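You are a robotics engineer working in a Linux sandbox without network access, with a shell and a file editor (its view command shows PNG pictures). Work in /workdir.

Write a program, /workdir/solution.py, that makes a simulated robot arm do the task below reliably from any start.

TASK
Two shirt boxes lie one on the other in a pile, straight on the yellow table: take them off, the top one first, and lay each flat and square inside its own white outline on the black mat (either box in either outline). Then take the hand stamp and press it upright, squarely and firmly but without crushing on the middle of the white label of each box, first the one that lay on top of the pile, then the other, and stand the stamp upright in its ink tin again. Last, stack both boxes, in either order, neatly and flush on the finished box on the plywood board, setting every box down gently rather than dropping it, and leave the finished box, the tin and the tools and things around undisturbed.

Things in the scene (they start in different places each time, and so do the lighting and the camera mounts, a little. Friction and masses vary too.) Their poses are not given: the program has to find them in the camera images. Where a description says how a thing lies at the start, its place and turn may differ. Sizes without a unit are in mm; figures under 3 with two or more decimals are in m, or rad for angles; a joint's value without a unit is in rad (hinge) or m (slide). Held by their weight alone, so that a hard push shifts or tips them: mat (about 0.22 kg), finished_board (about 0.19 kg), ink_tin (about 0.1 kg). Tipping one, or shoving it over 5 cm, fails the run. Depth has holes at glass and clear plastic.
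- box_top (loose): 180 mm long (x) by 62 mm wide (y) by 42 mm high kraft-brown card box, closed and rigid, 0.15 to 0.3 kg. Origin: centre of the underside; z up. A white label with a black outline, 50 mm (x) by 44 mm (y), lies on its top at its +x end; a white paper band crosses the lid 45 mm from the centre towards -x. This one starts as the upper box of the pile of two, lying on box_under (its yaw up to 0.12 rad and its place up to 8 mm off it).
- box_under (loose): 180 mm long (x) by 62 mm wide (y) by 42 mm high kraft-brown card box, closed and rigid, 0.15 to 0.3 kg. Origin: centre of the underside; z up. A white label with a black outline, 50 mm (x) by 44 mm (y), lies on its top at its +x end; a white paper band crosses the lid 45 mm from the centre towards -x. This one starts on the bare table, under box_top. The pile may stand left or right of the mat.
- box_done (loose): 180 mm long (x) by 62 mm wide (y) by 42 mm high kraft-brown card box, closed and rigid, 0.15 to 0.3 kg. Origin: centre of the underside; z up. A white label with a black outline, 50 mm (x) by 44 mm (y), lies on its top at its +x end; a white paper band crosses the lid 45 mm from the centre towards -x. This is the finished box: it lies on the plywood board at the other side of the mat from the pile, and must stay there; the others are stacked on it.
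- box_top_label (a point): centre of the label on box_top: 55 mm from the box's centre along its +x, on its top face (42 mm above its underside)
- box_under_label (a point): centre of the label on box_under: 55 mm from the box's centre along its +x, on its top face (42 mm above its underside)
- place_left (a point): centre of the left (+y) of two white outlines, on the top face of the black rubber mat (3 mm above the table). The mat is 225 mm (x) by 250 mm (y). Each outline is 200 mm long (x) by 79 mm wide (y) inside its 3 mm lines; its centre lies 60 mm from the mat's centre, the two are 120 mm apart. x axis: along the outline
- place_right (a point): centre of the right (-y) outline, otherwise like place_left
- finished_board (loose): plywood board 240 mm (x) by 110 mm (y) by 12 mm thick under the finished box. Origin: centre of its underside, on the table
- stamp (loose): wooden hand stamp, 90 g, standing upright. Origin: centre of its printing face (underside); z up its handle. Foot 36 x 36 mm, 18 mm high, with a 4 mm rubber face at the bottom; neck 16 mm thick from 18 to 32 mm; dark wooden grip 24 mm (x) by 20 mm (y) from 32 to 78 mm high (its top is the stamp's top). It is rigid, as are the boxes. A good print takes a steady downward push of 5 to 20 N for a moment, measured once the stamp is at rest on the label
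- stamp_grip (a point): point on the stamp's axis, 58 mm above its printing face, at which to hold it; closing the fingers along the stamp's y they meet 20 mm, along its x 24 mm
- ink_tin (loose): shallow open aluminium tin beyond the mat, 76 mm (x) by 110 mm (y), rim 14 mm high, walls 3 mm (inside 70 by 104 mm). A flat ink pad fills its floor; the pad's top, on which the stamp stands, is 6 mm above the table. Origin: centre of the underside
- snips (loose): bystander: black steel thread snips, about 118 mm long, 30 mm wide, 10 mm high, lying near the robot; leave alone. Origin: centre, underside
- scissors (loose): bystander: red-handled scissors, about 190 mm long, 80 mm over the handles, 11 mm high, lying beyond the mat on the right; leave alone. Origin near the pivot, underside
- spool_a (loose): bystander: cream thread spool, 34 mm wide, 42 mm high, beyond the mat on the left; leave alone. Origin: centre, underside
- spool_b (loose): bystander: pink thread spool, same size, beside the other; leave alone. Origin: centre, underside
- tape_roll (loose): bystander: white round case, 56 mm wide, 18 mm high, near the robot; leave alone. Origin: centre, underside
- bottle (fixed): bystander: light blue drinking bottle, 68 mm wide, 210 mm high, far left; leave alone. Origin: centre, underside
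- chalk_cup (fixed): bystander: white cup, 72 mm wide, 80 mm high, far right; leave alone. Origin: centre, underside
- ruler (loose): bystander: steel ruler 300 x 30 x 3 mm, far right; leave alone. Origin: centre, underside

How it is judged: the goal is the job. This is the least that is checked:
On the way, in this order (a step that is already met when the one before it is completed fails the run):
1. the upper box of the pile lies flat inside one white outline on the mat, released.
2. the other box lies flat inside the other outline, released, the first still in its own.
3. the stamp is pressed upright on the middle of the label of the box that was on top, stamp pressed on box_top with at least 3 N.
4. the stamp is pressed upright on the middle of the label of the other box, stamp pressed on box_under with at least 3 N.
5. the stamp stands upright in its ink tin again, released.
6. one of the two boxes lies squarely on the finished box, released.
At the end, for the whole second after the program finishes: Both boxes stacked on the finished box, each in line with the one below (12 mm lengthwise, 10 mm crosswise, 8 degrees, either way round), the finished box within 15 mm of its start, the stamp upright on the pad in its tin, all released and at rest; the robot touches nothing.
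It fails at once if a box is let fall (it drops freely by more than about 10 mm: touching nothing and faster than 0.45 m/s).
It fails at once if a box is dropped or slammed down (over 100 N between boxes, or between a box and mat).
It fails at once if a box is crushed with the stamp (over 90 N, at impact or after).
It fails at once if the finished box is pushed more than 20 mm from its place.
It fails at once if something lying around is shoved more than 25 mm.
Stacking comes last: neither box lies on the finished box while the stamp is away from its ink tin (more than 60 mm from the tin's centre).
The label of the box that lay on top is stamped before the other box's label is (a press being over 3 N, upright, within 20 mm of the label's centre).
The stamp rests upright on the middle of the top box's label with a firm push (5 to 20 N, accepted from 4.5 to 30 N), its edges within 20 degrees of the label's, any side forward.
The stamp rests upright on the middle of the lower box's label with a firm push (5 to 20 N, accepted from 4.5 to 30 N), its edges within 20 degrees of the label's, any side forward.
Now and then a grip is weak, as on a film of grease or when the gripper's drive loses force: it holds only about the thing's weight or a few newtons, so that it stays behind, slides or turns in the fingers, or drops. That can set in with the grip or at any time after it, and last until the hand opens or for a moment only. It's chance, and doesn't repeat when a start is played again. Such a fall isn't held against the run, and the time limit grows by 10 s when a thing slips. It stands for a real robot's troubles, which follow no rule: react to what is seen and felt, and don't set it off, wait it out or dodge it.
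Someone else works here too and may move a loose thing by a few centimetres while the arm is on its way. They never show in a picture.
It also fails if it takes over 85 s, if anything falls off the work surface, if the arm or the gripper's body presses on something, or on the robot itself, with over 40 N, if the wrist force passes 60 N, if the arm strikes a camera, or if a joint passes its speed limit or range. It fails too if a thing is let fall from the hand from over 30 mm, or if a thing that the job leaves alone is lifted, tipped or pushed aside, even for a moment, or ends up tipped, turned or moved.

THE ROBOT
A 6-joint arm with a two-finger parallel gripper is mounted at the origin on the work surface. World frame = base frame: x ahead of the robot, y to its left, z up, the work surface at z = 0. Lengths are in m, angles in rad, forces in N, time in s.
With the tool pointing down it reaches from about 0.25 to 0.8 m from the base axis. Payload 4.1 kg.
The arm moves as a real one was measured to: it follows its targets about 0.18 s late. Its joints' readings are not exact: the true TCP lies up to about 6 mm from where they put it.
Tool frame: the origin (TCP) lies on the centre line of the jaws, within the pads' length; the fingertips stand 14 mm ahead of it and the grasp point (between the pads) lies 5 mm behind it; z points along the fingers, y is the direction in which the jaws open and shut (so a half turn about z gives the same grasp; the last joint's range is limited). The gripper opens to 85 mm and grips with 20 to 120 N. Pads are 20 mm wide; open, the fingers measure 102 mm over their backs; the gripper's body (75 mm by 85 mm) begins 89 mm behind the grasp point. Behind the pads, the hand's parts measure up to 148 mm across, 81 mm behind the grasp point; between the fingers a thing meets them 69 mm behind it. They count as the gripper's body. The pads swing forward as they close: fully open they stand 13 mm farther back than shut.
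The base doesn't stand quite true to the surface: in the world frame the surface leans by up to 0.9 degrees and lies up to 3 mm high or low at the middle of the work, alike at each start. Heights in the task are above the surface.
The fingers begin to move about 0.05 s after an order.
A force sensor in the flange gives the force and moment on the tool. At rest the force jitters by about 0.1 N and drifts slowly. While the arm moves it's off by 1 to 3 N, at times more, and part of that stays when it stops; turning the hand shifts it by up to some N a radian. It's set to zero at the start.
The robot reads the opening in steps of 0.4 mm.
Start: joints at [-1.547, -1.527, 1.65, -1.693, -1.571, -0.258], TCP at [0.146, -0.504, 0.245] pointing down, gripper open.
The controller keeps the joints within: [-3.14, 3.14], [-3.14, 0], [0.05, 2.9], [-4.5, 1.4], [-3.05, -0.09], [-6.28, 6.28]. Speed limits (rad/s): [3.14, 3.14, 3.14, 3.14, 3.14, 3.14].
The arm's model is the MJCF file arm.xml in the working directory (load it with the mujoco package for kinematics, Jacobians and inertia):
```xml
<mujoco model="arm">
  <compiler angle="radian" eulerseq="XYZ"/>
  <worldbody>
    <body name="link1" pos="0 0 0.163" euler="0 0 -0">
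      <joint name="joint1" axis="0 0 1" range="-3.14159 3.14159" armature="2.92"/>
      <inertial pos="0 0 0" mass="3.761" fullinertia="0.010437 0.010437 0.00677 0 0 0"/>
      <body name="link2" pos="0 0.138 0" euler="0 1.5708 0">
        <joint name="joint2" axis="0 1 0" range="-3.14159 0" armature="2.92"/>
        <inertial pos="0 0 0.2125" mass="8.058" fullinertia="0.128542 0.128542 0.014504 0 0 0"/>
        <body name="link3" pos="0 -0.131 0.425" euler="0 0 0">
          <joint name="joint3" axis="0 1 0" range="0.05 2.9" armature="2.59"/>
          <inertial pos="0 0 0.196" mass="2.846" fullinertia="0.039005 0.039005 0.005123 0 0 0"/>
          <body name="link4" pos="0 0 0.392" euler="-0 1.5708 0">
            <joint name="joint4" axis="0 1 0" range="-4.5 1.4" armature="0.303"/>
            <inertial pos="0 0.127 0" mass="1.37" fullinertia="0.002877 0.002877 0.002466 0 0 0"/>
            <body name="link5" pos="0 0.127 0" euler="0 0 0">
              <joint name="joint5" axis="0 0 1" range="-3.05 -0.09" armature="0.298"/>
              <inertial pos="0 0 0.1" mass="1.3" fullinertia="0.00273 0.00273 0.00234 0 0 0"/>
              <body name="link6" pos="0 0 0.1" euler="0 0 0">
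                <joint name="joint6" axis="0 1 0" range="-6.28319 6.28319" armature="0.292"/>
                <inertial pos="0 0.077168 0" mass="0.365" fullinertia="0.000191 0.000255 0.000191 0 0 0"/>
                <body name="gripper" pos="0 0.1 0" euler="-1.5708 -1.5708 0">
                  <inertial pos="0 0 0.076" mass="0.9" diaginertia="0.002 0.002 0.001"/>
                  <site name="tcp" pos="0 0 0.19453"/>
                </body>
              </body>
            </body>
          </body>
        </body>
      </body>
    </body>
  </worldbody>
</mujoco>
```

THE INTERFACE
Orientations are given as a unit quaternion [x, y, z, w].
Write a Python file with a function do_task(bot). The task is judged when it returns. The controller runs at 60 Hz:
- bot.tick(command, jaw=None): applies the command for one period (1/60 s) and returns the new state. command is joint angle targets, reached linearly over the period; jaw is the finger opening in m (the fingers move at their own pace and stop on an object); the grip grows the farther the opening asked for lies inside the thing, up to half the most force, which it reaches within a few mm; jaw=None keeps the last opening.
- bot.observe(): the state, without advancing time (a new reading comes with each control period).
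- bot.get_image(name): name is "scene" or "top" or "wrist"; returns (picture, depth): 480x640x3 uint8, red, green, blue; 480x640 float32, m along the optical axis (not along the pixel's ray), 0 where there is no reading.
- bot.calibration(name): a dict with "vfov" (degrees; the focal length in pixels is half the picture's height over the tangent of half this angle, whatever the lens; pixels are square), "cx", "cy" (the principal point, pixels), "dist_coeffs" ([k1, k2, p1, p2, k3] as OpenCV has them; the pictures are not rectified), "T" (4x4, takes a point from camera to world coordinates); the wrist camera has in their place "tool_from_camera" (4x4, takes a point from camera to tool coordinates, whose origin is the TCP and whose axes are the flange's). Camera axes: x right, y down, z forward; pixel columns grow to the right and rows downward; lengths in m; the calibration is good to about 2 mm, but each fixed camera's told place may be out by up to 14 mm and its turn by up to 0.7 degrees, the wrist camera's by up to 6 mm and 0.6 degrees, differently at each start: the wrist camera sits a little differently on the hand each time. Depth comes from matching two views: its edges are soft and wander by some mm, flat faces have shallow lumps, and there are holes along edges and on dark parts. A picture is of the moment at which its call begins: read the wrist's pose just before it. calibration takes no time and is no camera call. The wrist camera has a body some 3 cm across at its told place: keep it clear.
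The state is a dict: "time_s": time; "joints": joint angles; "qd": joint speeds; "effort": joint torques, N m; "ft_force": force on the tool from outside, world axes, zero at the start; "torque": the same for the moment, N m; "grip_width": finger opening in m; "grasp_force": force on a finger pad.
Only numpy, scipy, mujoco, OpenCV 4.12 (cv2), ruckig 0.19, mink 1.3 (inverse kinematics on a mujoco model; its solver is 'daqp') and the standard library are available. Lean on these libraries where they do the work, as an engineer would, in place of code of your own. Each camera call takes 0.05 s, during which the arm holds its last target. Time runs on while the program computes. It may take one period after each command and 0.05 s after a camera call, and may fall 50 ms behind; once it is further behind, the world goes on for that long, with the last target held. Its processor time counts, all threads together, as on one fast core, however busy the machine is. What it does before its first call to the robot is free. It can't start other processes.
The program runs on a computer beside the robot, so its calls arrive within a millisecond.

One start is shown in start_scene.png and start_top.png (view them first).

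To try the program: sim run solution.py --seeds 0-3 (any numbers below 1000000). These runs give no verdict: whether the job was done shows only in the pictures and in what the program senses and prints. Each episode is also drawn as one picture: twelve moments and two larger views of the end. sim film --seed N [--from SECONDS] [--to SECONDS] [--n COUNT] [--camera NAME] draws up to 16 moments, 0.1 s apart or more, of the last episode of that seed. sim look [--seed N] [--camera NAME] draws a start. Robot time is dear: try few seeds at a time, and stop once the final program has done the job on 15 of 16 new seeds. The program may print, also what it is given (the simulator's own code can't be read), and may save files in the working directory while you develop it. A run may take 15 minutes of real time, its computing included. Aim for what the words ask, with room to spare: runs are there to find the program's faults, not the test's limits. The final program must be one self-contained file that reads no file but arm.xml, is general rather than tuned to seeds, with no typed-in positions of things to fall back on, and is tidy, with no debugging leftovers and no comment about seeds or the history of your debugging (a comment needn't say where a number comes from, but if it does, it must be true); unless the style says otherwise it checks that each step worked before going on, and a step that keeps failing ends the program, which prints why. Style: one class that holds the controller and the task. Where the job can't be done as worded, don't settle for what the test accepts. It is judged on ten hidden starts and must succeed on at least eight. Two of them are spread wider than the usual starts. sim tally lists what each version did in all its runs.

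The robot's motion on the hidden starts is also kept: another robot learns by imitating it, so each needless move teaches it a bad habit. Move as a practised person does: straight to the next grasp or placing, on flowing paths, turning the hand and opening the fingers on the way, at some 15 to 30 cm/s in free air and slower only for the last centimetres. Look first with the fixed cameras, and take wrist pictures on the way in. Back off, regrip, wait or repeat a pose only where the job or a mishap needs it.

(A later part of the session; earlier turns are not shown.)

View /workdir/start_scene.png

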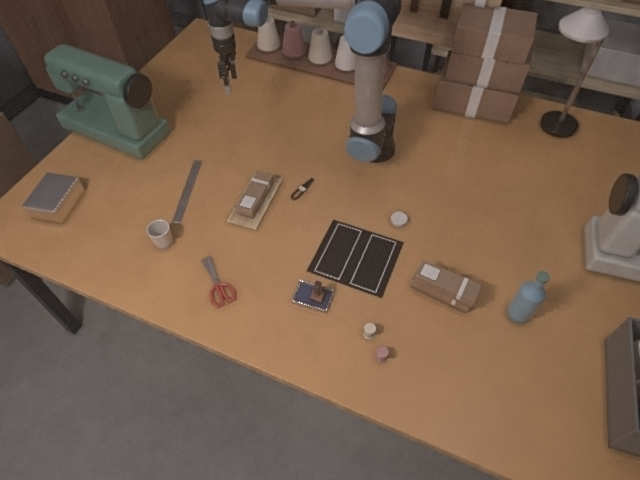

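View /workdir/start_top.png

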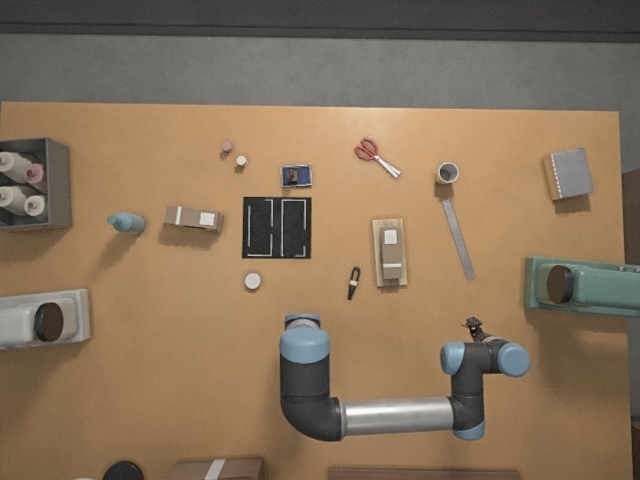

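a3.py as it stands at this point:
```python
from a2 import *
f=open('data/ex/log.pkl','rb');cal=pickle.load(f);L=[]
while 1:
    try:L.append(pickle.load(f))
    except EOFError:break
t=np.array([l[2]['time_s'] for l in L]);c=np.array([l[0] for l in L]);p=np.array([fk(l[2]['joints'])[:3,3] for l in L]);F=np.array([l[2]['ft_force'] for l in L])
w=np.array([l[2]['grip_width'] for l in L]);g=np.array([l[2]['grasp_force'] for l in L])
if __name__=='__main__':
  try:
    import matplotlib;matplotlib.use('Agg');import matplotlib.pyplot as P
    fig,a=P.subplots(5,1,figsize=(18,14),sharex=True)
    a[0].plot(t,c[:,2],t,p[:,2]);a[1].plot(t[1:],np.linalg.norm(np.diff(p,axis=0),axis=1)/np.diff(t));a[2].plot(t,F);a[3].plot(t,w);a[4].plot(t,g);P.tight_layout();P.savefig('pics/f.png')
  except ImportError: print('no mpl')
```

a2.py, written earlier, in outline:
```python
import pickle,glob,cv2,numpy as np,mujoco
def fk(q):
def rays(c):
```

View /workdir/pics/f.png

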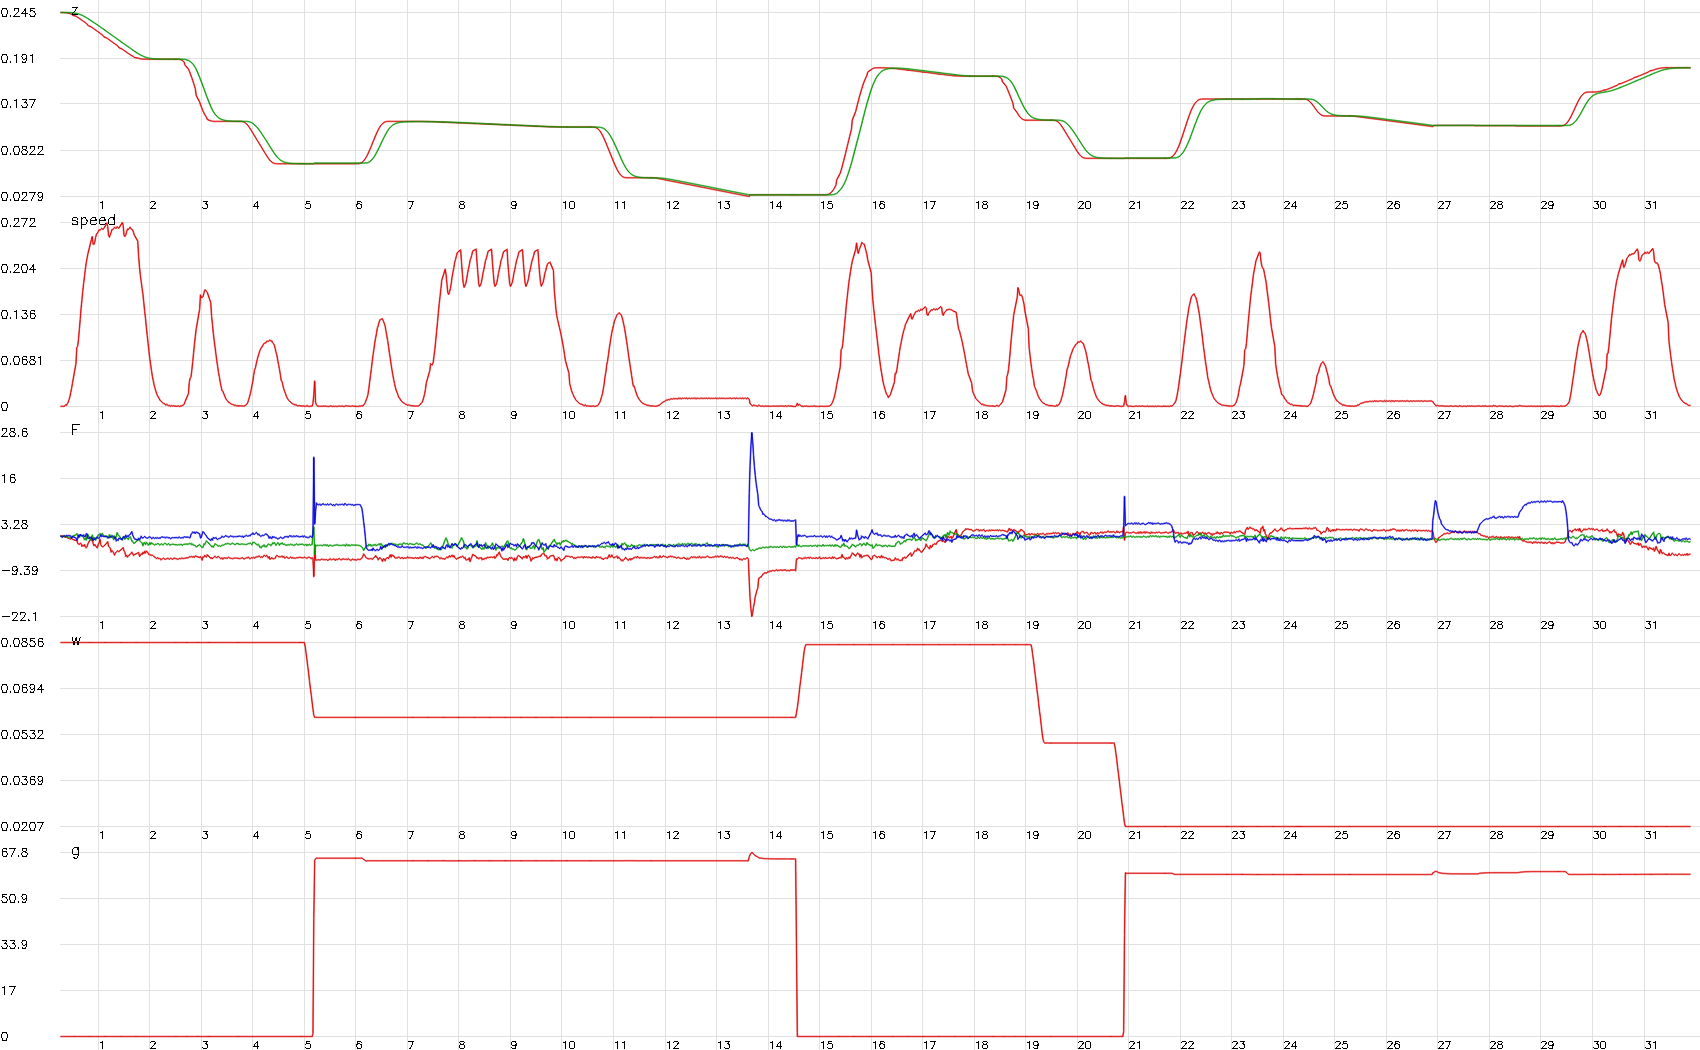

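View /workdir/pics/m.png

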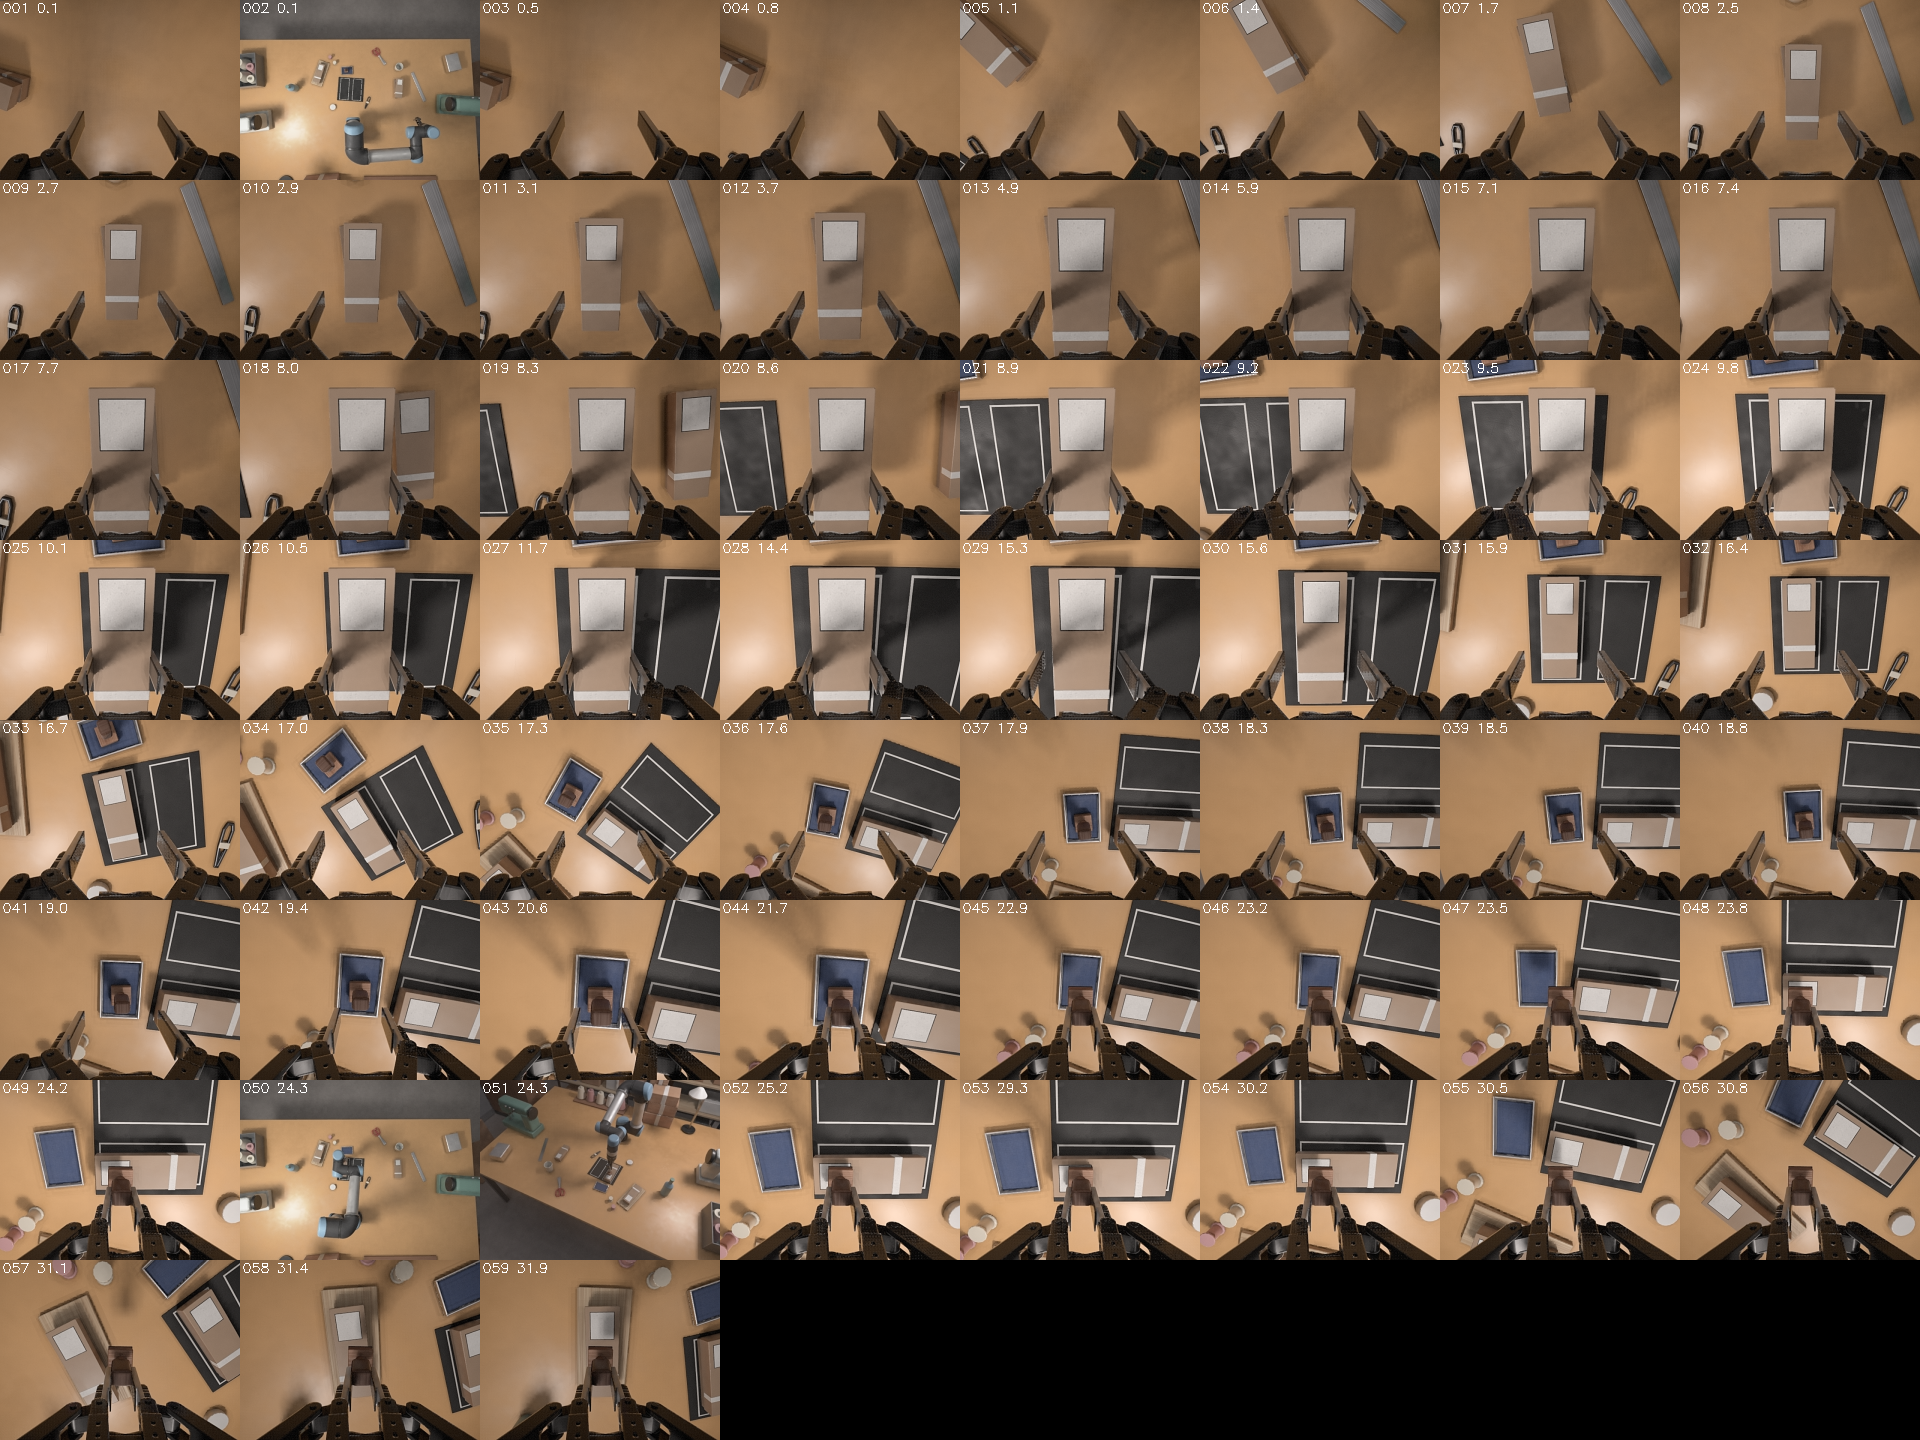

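```bash
cd /workdir; cat > a5.py <<'E'
from a3 import *
import sys
R=rays(cal['wrist']);o=[]
for i in map(int,sys.argv[1:]):
    n,s,im,dp=pickle.load(open('data/ex/p%03d.pkl'%i,'rb'));dp=dp/1e4
    T=fk(s['joints'])@cal['wrist']['tool_from_camera'];W=(R*dp[...,None])@T[:3,:3].T+T[:3,3]
    cc=cv2.applyColorMap(np.clip((W[...,2]+.005)/.105*255,0,255).astype('u1'),cv2.COLORMAP_TURBO); cc[dp==0]=0
    o.append(np.vstack([im[...,::-1],cc]))
cv2.imwrite('pics/f.png',np.vstack([np.hstack(o[:3]),np.hstack(o[3:])]))
E
python a5.py 6 23 35 41 45 52
```

View /workdir/pics/f.png

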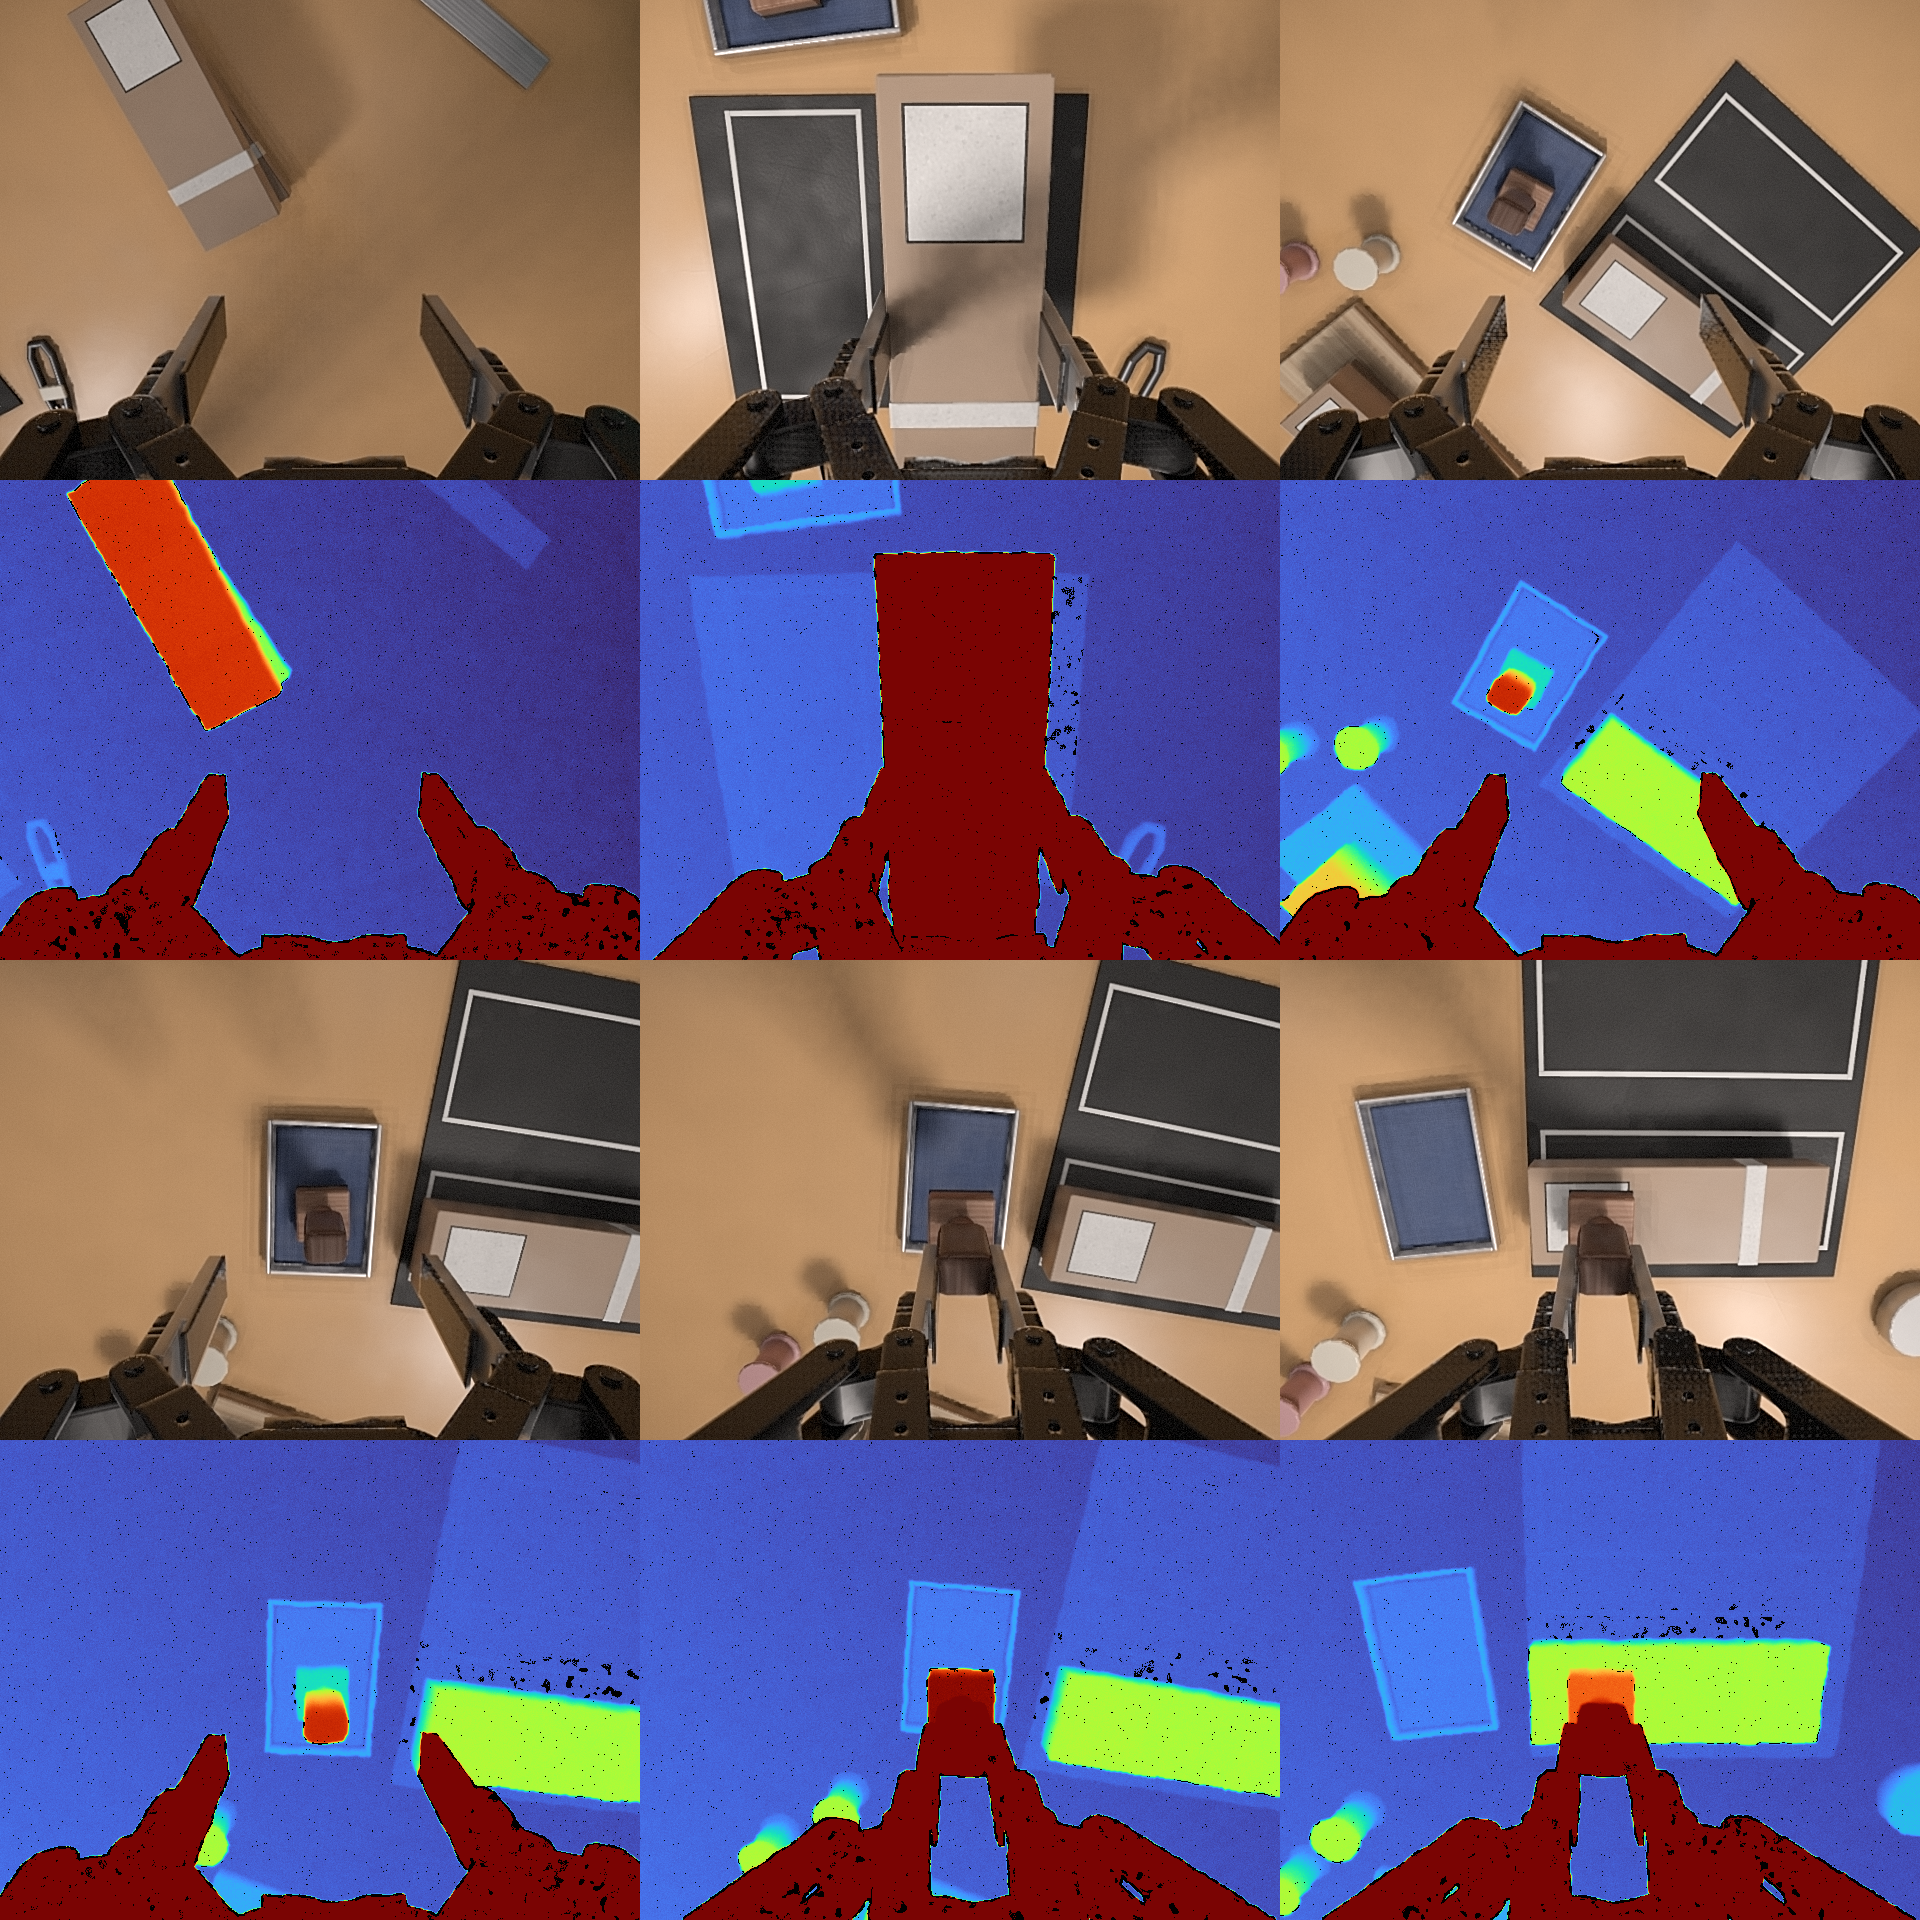

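```bash
cd /workdir; cat > a6.py <<'E'
from a2 import *
fs=sorted(glob.glob('data/start*'),key=lambda f:int(f.split('_')[1]))
crops=[];A=[]
for f in fs:
    d=pickle.load(open(f,'rb'));im,dp=d['wrist'];c=d['wrist_cal'];X=c['tool_from_camera']
    fo=240/np.tan(np.radians(c['vfov'])/2);K=np.array([[fo,0,c['cx']],[0,fo,c['cy']],[0,0,1]])
    m1,m2=cv2.initUndistortRectifyMap(K,c['dist_coeffs'],None,K,(640,480),cv2.CV_32FC1)
    im=cv2.remap(im,m1,m2,1);dp=cv2.remap(cv2.medianBlur(dp,5),m1,m2,0)
    near=(dp<.28);near[:250]=0;near=cv2.morphologyEx(near.astype('u1'),cv2.MORPH_OPEN,np.ones((5,5)))>0
    row=[];cr=[]
    for sg in(-1,1):
        cols=np.arange(int(c['cx']),int(c['cx'])+sg*160,sg)
        sub=near[:,cols];top=np.argmax(sub.sum(1)>=6)
        inner=np.mean([cols[np.argmax(sub[r])] for r in range(top+5,top+25)])
        u=int(inner);g=im[...,0].astype('f4')
        gx=np.abs(np.diff(g[top+6:top+22,u-6:u+7].mean(0)));i=gx.argmax();w=gx[max(i-1,0):i+2];uc=u-6+.5+(w@np.arange(max(i-1,0),max(i-1,0)+len(w)))/w.sum()
        a,b=sorted((u+sg*5,u+sg*11));gy=np.abs(np.diff(g[top-6:top+7,a:b].mean(1)));i=gy.argmax();w=gy[max(i-1,0):i+2];vc=top-6+.5+(w@np.arange(max(i-1,0),max(i-1,0)+len(w)))/w.sum()
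        a,b=sorted((u+sg*6,u+sg*16));z=np.median(dp[top+12:top+30,a:b])
        row+=[inner,top,uc,vc,z*1e3]
        cc=cv2.applyColorMap(np.clip((dp-.14)/.08*255,0,255).astype('u1'),cv2.COLORMAP_JET)
        cr+=[im[top-10:top+60,u-30:u+30,::-1],cc[top-10:top+60,u-30:u+30]]
    crops.append(cv2.resize(np.hstack(cr),None,fx=2.5,fy=2.5,interpolation=0))
    r=np.array(row);zs=fo*85.58/(r[7]-r[2])
    p=np.array([((r[2]+r[7])/2-c['cx'])/fo,((r[3]+r[8])/2-c['cy'])/fo,1])*zs
    q=X[:3,:3]@p+X[:3,3]*1e3
    zd=(r[4]+r[9])/2
    q2=X[:3,:3]@(np.array([((r[0]+r[5])/2-c['cx'])/fo,((r[1]+r[6])/2-c['cy'])/fo,1])*zd)+X[:3,3]*1e3
    print(r,'zsep %.1f dz %.1f'%(zs,zs-zd),q,q2);A.append(np.r_[q,q2,q-q2])
print(np.mean(A,0),np.std(A,0))
cv2.imwrite('pics/f.png',np.vstack([np.hstack(crops[k:k+3]) for k in range(0,12,3)]))
from a3 import cal
R=rays(cal['wrist']);X=cal['wrist']['tool_from_camera'];o=[]
for i in(14,23,44,52):
    n,s,im,dp=pickle.load(open('data/ex/p%03d.pkl'%i,'rb'));dp=cv2.medianBlur((dp/1e4).astype('f4'),5)
    P=(R*dp[...,None])@X[:3,:3].T+X[:3,3];P=P[(abs(P[...,1]-.002)<.005)&(dp>0)]*1e3
    c=np.full((600,880,3),255,'u1')
    for k in range(-110,111,10):cv2.line(c,(440+k*4,0),(440+k*4,600),(200 if k else 0,)*3);cv2.line(c,(0,300+k*4),(880,300+k*4),(200 if k else 0,)*3)
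    for x,y,z in P:cv2.circle(c,(int(440+x*4),int(300+z*4)),1,(0,0,200))
    o.append(c)
cv2.imwrite('pics/m.png',np.vstack([np.hstack(o[:2]),np.hstack(o[2:])]))
E
python a6.py
```

View /workdir/pics/f.png

View /workdir/pics/m.png

```text
[225.7  295.   224.2  295.57 169.53 421.   293.   421.55 294.78 171.91] zsep 186.8 dz 16.1 [ 4.68  1.95 -0.13] [ 11.34   1.84 -14.97]
[214.4  292.   211.63 293.5  172.42 407.3  290.   408.38 292.45 172.95] zsep 187.4 dz 14.7 [ 5.38 -3.64  0.66] [ 11.74  -3.14 -12.82]
[224.55 279.   223.15 280.82 174.06 414.75 277.   415.48 280.22 177.65] zsep 191.7 dz 15.8 [9.1  0.45 6.11] [15.67  0.42 -8.48]
[226.7  294.   224.69 295.3  172.8  418.   295.   419.37 295.99 173.7 ] zsep 189.3 dz 16.1 [3.49 1.62 2.2 ] [ 10.17   1.49 -12.67]
[226.55 274.   225.46 274.42 169.67 419.1  274.   420.32 276.27 173.77] zsep 189.2 dz 17.4 [12.17  2.01  4.35] [ 18.65   1.65 -11.97]
[221.3  286.   219.75 288.32 169.05 417.9  285.   419.55 288.28 172.05] zsep 184.5 dz 13.9 [ 8.41  0.53 -1.49] [ 14.65   0.35 -14.25]
[224.3  290.   223.21 292.19 167.35 422.8  289.   423.76 291.15 169.8 ] zsep 183.8 dz 15.2 [ 7.28  2.15 -2.52] [ 13.86   1.87 -16.51]
[217.65 287.   217.15 288.98 169.21 414.2  287.   415.22 288.57 170.67] zsep 186.1 dz 16.2 [ 7.62 -0.96 -0.04] [ 14.3   -1.11 -14.97]
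[218.6  288.   216.03 290.51 170.4  412.4  290.   413.78 291.76 171.88] zsep 186.4 dz 15.3 [ 6.51 -1.51 -0.02] [ 13.09  -1.27 -14.06]
[228.   286.   225.82 287.67 169.61 422.85 286.   424.32 287.43 172.6 ] zsep 185.7 dz 14.6 [ 8.27  2.87 -0.29] [ 14.25   2.67 -13.79]
[229.25 292.   227.46 294.51 174.82 419.55 294.   420.63 295.69 174.94] zsep 190.8 dz 15.9 [3.15 2.54 3.64] [ 10.13   2.34 -10.99]
[215.2  291.   214.26 292.27 174.14 405.45 289.   406.63 291.27 176.31] zsep 191.6 dz 16.4 [ 4.28 -3.49  4.77] [ 11.18  -3.37 -10.35]
[  6.69   0.38   1.44  13.25   0.31 -12.98  -6.56   0.07  14.42] [2.53 2.18 2.61 2.4  1.99 2.16 0.26 0.23 0.9 ]
```

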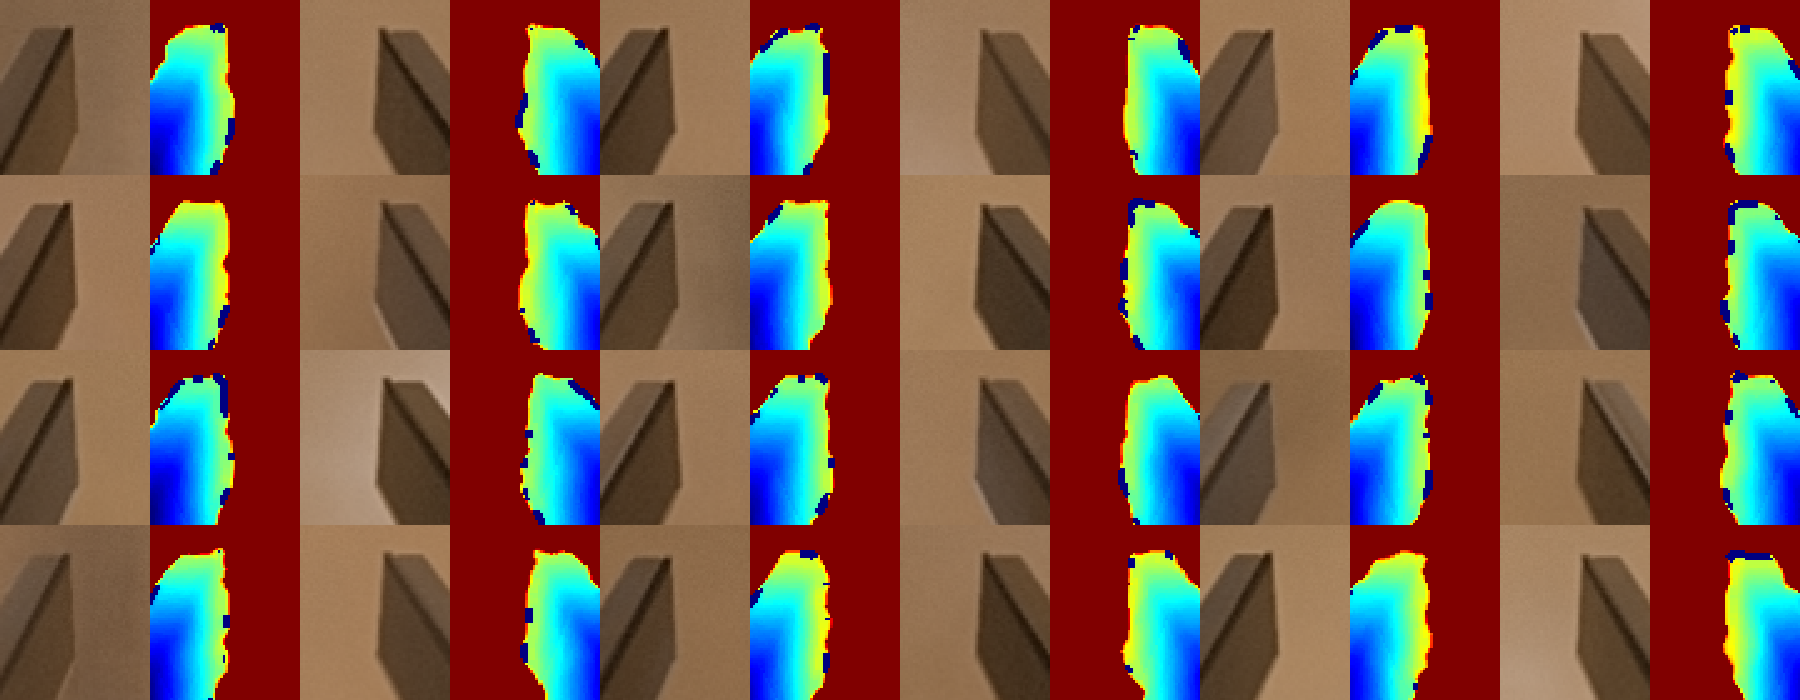

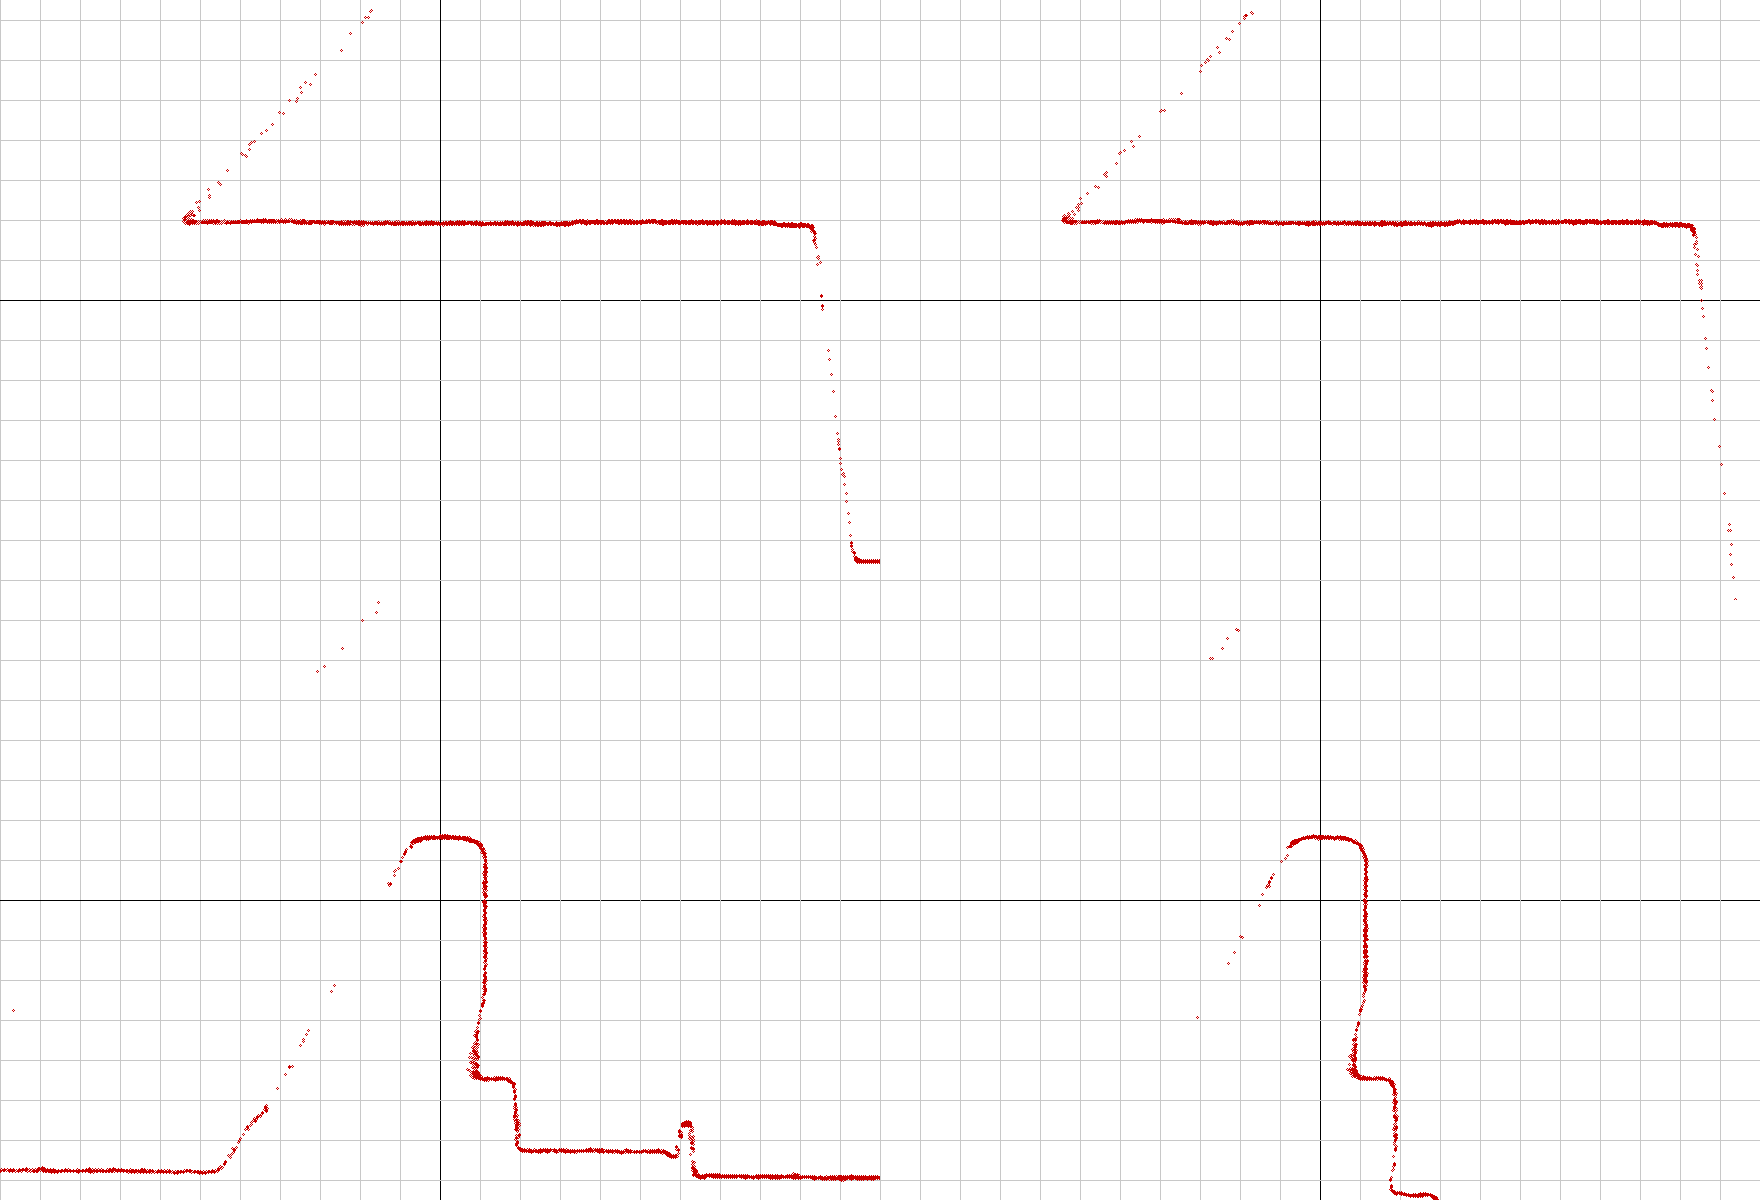

